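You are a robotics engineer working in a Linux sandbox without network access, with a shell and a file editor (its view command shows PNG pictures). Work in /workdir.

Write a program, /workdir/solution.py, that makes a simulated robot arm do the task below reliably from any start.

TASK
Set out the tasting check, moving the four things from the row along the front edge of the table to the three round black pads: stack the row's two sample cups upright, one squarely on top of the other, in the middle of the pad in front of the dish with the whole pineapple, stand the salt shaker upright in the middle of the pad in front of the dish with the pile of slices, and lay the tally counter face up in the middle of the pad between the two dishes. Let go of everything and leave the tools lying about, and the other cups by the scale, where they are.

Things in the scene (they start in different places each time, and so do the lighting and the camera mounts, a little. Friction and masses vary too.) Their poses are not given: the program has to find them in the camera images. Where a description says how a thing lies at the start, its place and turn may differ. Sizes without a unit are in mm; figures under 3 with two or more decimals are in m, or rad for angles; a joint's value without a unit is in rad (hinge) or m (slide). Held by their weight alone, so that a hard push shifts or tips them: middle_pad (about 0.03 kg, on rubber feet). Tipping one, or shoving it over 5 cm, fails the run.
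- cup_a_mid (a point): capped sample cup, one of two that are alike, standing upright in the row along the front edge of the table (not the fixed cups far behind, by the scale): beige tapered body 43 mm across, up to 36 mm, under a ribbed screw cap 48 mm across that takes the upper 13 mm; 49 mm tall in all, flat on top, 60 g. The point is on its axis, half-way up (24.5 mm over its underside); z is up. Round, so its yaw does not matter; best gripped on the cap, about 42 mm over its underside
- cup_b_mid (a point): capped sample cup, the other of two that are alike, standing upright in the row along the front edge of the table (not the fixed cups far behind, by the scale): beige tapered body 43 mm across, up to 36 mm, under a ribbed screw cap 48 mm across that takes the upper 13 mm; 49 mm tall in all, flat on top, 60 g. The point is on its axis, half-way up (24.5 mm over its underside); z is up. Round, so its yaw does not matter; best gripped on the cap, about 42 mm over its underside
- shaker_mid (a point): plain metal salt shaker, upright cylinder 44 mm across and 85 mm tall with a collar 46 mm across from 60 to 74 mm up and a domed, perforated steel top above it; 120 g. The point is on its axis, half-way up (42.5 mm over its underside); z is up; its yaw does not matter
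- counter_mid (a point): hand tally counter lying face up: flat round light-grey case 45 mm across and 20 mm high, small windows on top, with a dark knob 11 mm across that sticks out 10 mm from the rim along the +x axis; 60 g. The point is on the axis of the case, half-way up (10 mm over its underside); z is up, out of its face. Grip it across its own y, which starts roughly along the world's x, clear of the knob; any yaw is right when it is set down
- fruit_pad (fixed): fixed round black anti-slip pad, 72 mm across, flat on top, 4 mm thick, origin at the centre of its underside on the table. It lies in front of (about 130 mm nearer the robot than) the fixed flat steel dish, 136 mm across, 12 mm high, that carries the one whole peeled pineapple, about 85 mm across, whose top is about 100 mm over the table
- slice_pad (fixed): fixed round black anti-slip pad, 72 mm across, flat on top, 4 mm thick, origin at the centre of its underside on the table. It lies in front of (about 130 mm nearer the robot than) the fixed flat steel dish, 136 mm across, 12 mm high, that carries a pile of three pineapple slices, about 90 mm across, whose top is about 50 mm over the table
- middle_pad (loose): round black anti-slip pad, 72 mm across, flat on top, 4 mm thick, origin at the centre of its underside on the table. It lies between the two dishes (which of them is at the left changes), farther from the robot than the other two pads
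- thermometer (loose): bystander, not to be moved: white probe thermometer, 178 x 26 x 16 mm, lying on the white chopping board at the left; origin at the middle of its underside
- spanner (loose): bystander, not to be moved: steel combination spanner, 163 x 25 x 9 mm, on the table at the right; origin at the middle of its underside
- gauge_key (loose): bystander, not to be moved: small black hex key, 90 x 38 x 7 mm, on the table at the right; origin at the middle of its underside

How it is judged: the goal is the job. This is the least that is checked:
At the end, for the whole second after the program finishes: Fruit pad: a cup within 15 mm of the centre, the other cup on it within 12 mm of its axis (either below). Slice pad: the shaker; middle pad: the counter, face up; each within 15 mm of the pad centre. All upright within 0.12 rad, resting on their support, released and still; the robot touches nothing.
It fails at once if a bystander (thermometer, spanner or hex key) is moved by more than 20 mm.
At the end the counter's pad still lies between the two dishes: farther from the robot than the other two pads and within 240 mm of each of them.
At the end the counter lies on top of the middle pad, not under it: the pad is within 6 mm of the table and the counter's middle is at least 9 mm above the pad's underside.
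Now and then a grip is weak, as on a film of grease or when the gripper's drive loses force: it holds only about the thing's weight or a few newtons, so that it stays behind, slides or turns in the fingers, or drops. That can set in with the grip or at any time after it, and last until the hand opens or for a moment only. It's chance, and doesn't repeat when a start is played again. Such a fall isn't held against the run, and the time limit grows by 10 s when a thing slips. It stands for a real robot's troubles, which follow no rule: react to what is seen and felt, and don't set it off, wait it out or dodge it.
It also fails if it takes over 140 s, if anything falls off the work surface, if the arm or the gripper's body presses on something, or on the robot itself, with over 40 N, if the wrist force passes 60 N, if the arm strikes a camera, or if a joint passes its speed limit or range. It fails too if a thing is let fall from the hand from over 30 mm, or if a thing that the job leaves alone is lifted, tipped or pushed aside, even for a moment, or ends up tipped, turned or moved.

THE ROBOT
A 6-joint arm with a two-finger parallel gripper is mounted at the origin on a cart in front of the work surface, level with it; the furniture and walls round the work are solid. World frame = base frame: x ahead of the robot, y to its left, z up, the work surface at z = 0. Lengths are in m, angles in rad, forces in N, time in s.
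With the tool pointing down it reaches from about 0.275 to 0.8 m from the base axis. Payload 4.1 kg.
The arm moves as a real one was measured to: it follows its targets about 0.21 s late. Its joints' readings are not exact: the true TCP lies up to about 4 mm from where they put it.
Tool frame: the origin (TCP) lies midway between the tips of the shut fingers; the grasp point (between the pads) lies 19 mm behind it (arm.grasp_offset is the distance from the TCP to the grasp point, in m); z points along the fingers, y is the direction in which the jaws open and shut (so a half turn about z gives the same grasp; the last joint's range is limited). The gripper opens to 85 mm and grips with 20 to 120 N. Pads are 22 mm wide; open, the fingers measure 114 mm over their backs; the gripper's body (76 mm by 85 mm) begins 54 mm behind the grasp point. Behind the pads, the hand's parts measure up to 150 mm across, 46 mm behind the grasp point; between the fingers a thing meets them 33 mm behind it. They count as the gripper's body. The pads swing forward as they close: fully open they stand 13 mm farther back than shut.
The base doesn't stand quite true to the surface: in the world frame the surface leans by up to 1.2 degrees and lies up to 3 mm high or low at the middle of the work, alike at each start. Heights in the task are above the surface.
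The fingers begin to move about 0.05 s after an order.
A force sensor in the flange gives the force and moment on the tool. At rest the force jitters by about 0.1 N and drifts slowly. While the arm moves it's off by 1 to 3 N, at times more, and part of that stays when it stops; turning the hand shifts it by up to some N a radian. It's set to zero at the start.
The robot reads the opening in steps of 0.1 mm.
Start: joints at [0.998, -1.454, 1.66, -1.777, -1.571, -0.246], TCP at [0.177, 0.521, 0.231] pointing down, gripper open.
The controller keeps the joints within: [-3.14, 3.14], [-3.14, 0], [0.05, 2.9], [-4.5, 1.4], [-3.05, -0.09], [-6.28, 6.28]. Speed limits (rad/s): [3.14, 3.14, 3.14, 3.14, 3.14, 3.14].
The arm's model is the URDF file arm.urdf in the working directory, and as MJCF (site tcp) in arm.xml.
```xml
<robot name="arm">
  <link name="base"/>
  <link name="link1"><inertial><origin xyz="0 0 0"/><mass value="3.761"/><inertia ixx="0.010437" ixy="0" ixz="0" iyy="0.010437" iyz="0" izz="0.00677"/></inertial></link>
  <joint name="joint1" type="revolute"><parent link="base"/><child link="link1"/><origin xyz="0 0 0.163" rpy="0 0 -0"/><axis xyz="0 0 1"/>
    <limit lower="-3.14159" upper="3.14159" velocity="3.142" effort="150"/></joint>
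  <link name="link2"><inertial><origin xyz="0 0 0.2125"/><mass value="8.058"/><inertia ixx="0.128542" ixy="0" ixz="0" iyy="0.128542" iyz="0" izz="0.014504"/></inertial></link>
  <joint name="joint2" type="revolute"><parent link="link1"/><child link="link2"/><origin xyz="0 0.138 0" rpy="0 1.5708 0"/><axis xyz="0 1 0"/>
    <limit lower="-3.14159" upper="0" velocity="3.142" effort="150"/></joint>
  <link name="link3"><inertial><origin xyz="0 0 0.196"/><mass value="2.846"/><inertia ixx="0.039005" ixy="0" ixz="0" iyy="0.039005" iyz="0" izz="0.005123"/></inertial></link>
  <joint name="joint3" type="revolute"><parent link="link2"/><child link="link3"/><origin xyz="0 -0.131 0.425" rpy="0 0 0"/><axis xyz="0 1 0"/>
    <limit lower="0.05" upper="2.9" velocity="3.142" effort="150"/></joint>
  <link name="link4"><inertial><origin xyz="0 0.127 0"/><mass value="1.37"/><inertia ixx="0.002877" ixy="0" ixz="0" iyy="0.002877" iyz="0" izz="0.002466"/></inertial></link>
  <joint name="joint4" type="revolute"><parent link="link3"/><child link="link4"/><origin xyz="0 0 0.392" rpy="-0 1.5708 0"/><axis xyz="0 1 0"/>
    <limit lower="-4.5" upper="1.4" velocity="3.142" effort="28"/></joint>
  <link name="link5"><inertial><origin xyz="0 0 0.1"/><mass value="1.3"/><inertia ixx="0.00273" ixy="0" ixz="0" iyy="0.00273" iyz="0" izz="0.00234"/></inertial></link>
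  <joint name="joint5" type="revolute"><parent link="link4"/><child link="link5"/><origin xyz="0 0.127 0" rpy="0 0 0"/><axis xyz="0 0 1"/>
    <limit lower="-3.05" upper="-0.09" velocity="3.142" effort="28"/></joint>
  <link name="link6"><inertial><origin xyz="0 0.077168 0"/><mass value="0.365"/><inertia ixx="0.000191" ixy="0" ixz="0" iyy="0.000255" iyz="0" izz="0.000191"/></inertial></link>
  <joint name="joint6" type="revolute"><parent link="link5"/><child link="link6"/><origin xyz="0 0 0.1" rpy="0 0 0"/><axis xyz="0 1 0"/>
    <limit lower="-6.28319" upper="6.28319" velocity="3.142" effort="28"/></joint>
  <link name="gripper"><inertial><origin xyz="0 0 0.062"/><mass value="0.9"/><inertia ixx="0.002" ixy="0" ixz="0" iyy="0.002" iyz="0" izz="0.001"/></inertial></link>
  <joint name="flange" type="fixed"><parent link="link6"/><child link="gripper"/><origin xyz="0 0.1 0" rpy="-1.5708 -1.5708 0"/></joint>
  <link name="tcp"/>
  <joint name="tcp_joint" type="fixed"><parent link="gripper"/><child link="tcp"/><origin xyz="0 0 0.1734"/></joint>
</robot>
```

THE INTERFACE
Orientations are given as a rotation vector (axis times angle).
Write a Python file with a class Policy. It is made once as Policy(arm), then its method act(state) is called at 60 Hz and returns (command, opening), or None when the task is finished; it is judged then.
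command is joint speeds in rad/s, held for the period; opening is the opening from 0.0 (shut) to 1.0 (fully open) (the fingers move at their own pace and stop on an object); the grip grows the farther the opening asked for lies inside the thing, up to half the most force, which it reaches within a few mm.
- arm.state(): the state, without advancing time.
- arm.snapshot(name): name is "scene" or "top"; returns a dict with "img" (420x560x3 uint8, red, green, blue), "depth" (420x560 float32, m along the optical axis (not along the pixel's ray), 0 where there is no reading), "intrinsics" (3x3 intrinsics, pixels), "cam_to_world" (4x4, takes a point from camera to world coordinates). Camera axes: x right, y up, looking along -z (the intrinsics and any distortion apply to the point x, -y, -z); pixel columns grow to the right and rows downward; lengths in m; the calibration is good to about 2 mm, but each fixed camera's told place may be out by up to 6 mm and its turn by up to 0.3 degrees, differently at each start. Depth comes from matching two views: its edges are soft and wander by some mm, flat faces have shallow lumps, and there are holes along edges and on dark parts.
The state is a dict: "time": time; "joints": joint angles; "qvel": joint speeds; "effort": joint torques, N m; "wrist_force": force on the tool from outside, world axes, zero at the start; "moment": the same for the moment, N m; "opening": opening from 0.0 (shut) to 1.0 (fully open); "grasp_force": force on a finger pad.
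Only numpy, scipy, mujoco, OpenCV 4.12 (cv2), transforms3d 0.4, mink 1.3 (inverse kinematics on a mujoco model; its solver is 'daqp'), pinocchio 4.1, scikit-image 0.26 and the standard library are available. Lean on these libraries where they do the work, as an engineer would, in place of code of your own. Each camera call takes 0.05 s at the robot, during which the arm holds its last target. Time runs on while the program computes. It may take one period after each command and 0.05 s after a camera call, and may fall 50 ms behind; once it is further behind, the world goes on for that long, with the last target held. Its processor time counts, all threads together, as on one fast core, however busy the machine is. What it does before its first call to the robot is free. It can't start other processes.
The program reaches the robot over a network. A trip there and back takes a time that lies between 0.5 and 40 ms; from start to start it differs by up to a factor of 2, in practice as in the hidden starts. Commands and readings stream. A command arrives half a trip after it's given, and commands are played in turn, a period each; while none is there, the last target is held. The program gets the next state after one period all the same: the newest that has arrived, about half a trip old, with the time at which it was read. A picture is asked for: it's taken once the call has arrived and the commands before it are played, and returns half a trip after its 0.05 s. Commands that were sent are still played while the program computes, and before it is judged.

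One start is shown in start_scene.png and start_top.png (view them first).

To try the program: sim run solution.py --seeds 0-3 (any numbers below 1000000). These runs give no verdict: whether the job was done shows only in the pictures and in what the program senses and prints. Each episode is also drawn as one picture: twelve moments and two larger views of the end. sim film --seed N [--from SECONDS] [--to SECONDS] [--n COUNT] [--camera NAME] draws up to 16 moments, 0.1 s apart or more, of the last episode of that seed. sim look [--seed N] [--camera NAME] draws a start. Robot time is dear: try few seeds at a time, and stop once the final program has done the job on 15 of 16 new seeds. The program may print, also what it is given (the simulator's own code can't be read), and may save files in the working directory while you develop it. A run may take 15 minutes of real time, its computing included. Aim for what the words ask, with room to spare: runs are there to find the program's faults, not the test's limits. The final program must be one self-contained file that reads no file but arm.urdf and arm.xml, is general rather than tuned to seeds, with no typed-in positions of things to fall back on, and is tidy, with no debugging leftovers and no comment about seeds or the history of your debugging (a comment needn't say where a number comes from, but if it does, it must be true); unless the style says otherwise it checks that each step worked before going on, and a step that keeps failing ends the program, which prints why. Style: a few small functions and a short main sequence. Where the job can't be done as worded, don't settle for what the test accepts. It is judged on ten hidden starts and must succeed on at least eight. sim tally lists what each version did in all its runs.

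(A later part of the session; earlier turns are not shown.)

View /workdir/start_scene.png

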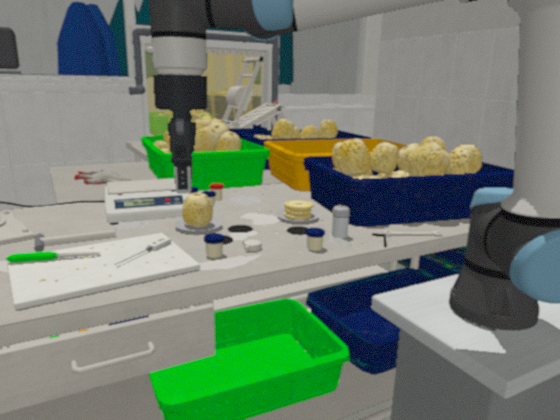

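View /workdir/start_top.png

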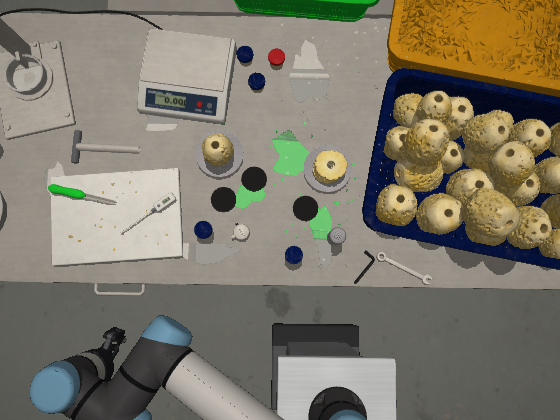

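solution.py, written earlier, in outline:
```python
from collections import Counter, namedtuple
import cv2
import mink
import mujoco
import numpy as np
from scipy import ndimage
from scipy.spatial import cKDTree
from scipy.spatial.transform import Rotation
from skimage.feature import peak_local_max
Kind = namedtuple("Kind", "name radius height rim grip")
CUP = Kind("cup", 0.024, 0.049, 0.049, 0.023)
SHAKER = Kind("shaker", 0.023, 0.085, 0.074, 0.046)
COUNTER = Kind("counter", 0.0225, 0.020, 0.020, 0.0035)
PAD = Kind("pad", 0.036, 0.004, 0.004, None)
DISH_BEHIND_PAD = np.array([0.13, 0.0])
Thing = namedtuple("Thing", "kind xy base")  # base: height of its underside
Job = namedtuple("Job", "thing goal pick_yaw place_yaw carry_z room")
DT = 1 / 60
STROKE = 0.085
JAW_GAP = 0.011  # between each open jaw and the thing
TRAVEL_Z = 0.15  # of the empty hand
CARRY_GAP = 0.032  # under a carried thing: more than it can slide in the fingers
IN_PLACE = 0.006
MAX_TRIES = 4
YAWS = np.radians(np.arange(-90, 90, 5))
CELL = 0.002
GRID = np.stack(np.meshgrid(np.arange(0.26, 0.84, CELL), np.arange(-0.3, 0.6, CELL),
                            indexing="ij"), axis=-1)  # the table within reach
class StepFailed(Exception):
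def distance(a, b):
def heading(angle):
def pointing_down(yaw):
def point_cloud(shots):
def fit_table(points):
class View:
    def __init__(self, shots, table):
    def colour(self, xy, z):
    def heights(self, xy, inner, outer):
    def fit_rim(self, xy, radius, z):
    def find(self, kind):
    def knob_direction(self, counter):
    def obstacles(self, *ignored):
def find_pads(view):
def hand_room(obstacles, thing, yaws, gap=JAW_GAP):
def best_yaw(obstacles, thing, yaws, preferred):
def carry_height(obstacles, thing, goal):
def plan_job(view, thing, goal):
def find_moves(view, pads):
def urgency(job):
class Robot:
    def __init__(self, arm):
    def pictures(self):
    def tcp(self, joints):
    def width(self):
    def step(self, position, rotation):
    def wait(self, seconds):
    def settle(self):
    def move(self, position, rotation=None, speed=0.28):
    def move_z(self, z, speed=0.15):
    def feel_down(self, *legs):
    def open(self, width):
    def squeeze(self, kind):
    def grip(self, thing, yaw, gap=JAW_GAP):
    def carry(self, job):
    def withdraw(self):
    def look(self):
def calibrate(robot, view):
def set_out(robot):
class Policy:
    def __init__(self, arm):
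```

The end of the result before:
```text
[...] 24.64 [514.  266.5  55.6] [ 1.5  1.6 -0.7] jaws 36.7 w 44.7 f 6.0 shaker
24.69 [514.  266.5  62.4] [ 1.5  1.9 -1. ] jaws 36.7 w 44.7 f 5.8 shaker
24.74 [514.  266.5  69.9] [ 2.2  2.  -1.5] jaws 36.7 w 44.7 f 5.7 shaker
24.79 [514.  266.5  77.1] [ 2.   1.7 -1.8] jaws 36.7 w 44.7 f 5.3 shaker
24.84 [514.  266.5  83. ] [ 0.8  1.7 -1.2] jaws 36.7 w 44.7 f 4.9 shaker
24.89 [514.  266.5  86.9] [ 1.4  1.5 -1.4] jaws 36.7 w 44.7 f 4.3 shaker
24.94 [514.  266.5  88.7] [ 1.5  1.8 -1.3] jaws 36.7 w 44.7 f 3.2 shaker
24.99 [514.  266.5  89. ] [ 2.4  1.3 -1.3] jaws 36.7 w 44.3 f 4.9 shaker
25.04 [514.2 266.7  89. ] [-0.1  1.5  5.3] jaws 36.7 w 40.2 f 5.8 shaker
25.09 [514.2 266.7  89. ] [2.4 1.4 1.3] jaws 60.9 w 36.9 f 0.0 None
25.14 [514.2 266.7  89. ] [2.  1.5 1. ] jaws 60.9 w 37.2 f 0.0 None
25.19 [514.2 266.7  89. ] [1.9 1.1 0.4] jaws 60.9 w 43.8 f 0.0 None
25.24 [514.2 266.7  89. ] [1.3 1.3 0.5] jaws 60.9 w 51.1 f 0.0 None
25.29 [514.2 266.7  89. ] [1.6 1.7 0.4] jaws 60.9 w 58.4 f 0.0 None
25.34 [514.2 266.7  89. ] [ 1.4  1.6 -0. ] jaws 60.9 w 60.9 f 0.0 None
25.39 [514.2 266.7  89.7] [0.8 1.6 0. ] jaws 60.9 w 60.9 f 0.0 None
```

```bash
cd /workdir; cat > off3.py <<'E'
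import pickle,glob,numpy as np,sys
from solution import *
np.set_printoptions(precision=1,suppress=True)
rows=[]
for f in sorted(glob.glob('logs/*.pkl')):
    V=[View(*x) for x in pickle.load(open(f,'rb'))['views']];pads=find_pads(V[0]);print(f)
    for k in (CUP,SHAKER,COUNTER): print(' ',k.name,[[(t.xy*1e3).round(1).tolist() for t in v.find(k)] for v in V])
    row=[]
    for v,k in ((V[0],SHAKER),(V[-1],SHAKER),(V[-1],CUP),(V[-1],COUNTER)):
        th=v.find(k)[0];Z=10
        p=np.c_[th.xy+k.radius*heading(np.linspace(0,6.28,16)),np.full(16,th.base+k.rim)]@v.to_camera[:3,:3].T+v.to_camera[:3,3];K=v.intrinsics
        uv=p[:,:2]/p[:,2:]*[-K[0,0],K[1,1]]+K[:2,2];c=uv.mean(0).astype(int)-20
        img=cv2.resize(v.image.astype('u1')[c[1]:c[1]+40,c[0]:c[0]+40],None,fx=Z,fy=Z,interpolation=cv2.INTER_CUBIC)
        for u in (uv-c+.5)*Z-.5: cv2.circle(img,tuple(int(round(x)) for x in u),2,(255,0,0),-1)
        row.append(img[...,::-1])
    rows.append(np.hstack(row))
cv2.imwrite('t.png',np.vstack(rows[:4]))
E
python off3.py
```

View /workdir/t.png

```text
logs/5643_230.pkl
  cup [[[485.3, 237.8], [454.8, 136.0]], [[490.5, 238.5], [454.8, 136.0]], [[454.8, 136.0], [490.5, 238.5]], [[564.5, 21.0], [490.5, 238.5]], [[563.8, 21.3]], [[563.8, 21.3]], [[563.8, 21.3]]]
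  shaker [[[449.0, 25.0]], [[449.0, 25.0]], [[577.3, 318.0]], [[577.3, 318.0]], [[573.8, 315.0]], [[567.5, 311.8]], [[575.3, 313.3]]]
  counter [[[453.5, 341.8]], [[453.5, 341.8]], [[453.5, 341.8]], [[453.5, 341.8]], [[453.5, 341.8]], [[630.5, 167.5]], [[630.5, 167.5]]]
logs/5718_1143.pkl
  cup [[[395.8, 232.5], [528.5, 27.0]], [[394.3, 240.5], [528.5, 27.0]], [[528.5, 27.0], [394.3, 240.5]], [[528.5, 27.0], [394.3, 240.5]], [[394.0, 240.5], [528.5, 27.0]], [[573.5, 113.0], [394.3, 240.5]], [[573.0, 112.5]]]
  shaker [[[514.0, 266.5]], [[514.0, 266.5]], [[516.8, 266.5]], [[566.8, 344.0]], [[566.8, 344.0]], [[566.8, 344.0]], [[566.8, 344.0]]]
  counter [[[398.0, 337.5]], [[398.0, 337.5]], [[398.0, 337.5]], [[398.0, 337.5]], [[616.5, 212.0]], [[617.3, 212.0]], [[616.5, 212.0]]]
logs/5748_3695.pkl
  cup [[[478.8, 51.5], [471.0, 166.3]], [[471.0, 166.3], [485.8, 52.8]], [[485.8, 52.8], [471.0, 166.3]], [[485.8, 52.8], [575.8, 371.0]], [[575.8, 371.0], [485.8, 52.8]], [[575.5, 372.5]]]
  shaker [[[480.3, 274.5]], [[480.3, 274.5]], [[617.8, 101.5]], [[617.8, 101.5]], [[617.8, 101.5]], [[617.8, 101.5]]]
  counter [[[394.5, 303.5]], [[394.8, 303.5]], [[394.3, 302.5]], [[394.8, 303.5]], [[666.5, 227.0]], [[666.5, 227.0]]]
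```

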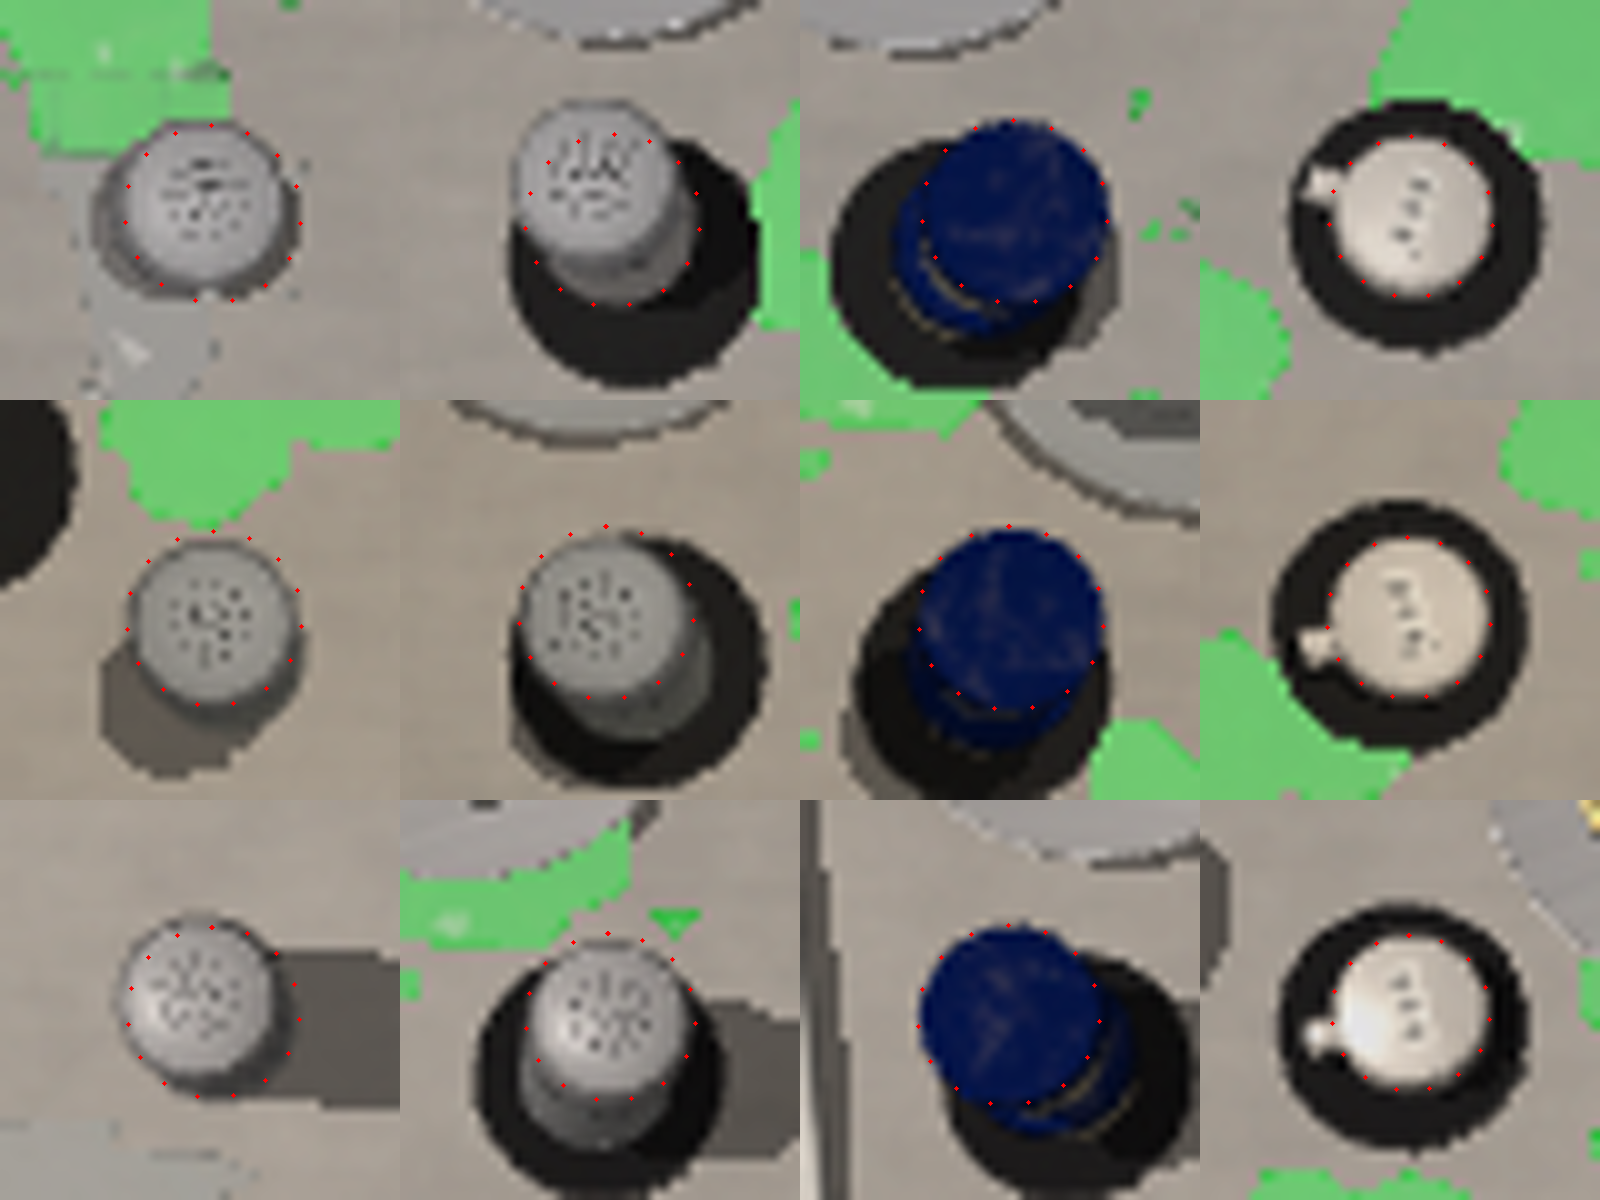

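```bash
cd /workdir; cat > off4.py <<'E'
import pickle,glob,numpy as np,sys
from solution import *
np.set_printoptions(precision=1,suppress=True,linewidth=200)
V=[]
for i in range(8):
    d=pickle.load(open(f'data/s{i}.pkl','rb'));V.append(View(d['top'],fit_table(point_cloud(d['top']))))
for f in sorted(glob.glob('logs/*.pkl')):
    x=pickle.load(open(f,'rb'))['views'];V+=[View(*x[3]),View(*x[-1])]
ring=heading(np.linspace(0,2*np.pi,48,endpoint=False))
def score(v,C,r,z,sel=slice(None),signed=False):
    i,o=(v.colour(C[:,None]+ring[sel]*(r+s),z) for s in(-.0015,.0015))
    if signed: d=(i-o).mean(2)*1.7;return (np.sign(d)*np.sqrt(abs(d))).mean(1)
    return np.sqrt(distance(i,o)).mean(1)
tiles=[];TH=[v.find(SHAKER)[0] for v in V]
G=.0005*np.mgrid[-30:31,-30:31].reshape(2,-1).T
for r in (.018,.019,.02,.0205,.021,.022,.023): print(r,np.array([score(v,t.xy+G,r,t.base+.08,signed=True).max() for v,t in zip(V,TH)]))
for v,t in zip(V,TH):
    C=t.xy+G;cam=np.linalg.inv(v.to_camera)[:2,3];near=ring@(cam-t.xy)>0
    a=score(v,C,.0205,t.base+.08,signed=True);b=score(v,C,.022,t.base,near);c=score(v,C,.023,t.base+.074,~near)
    print(*[G[s.argmax()]*1e3 for s in(a,b,c,a+b/2,a+b/2+c/2,b+c)])
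    xy=C[(a+b/2+c/2).argmax()];Z=10
    p=np.r_[np.c_[xy+.0205*ring[::3],np.full(16,t.base+.08)],np.c_[xy+.022*ring[near][::3],np.full(8,t.base)]]@v.to_camera[:3,:3].T+v.to_camera[:3,3];K=v.intrinsics
    uv=p[:,:2]/p[:,2:]*[-K[0,0],K[1,1]]+K[:2,2];c=uv.mean(0).astype(int)-16
    img=cv2.resize(v.image.astype('u1')[c[1]:c[1]+34,c[0]:c[0]+34],None,fx=Z,fy=Z,interpolation=cv2.INTER_CUBIC)
    for u in (uv-c+.5)*Z-.5: cv2.circle(img,tuple(int(round(x)) for x in u),2,(255,0,0),-1)
    tiles.append(img[...,::-1])
tiles.append(tiles[0]*0)
cv2.imwrite('t.png',np.vstack([np.hstack(tiles[i:i+5]) for i in (0,5,10)]))
E
python off4.py
```

View /workdir/t.png

```text
0.018 [7.  6.2 6.2 6.4 7.4 6.5 7.4 6.2 6.4 6.  6.3 6.2 6.8 6.8]
0.019 [8.4 7.5 7.5 7.8 9.  7.9 9.1 7.8 7.6 7.3 7.8 7.7 8.3 8.3]
0.02 [8.1 7.5 7.2 8.1 8.9 7.6 9.2 7.6 8.2 7.5 8.2 8.1 8.8 8.8]
0.0205 [7.3 6.8 6.1 7.5 7.7 6.7 8.4 6.7 8.  7.1 8.  8.  8.6 8.6]
0.021 [5.9 5.4 3.5 6.5 5.9 5.1 6.9 4.4 7.6 6.5 7.6 7.6 8.3 8.3]
0.022 [1.8 1.7 1.4 3.6 1.2 3.1 1.1 1.3 6.6 6.  6.6 6.6 7.3 7.2]
0.023 [1.9 1.9 1.6 2.7 1.1 2.8 1.5 1.4 6.6 5.8 5.4 5.4 5.9 5.9]
[3.  3.5] [13.  10.5] [2.5 0.5] [3.  3.5] [3.5 4. ] [4. 4.]
[-3.  0.] [8.5 5.5] [-1.5  1. ] [-3.  0.] [-2.5  0. ] [-1.5  1. ]
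[ 2.5 -1.5] [ 3.5 -2. ] [ 4. -2.] [ 2.5 -1.5] [ 3. -2.] [ 3.5 -2. ]
[2.  3.5] [3. 2.] [-1.  0.] [2.  3.5] [2.5 3.5] [3. 2.]
[ 3.  -0.5] [12.  -3.5] [ 4. -1.] [ 3.  -0.5] [ 3.  -0.5] [ 4.  -0.5]
[3.  6.5] [4. 8.] [4.  3.5] [3.  6.5] [3.5 7. ] [4. 8.]
[ 2.5 -0.5] [ 9.5 -4.5] [ 3.5 -1. ] [ 2.5 -0.5] [ 2.5 -0.5] [ 3.  -1.5]
[1.5 2.5] [3.  4.5] [2.5 4. ] [2. 3.] [2. 3.] [2.5 4. ]
[-2.  -1.5] [ 0. -1.] [-3.5 -3.5] [-1.5 -1.5] [-1.5 -1. ] [-0.5  0. ]
[8. 4.] [11.  5.] [ -1.  -11.5] [9.  4.5] [9.  4.5] [10.5  5. ]
[-3.5 -0.5] [11.5 10. ] [-3.5  2.5] [-3.  0.] [-3.  0.] [-3.  2.]
[-3.5 -0.5] [11.5 10. ] [-3.5  2.5] [-3.  0.] [-3.  0.] [-3.  2.]
[-3.   1.5] [15.  -4.5] [-5.   1.5] [-2.5  1. ] [-2.5  0.5] [-1.   0.5]
[-3.   1.5] [15.  -4.5] [-5.   1.5] [-2.5  1. ] [-2.5  0.5] [-1.   0.5]
```

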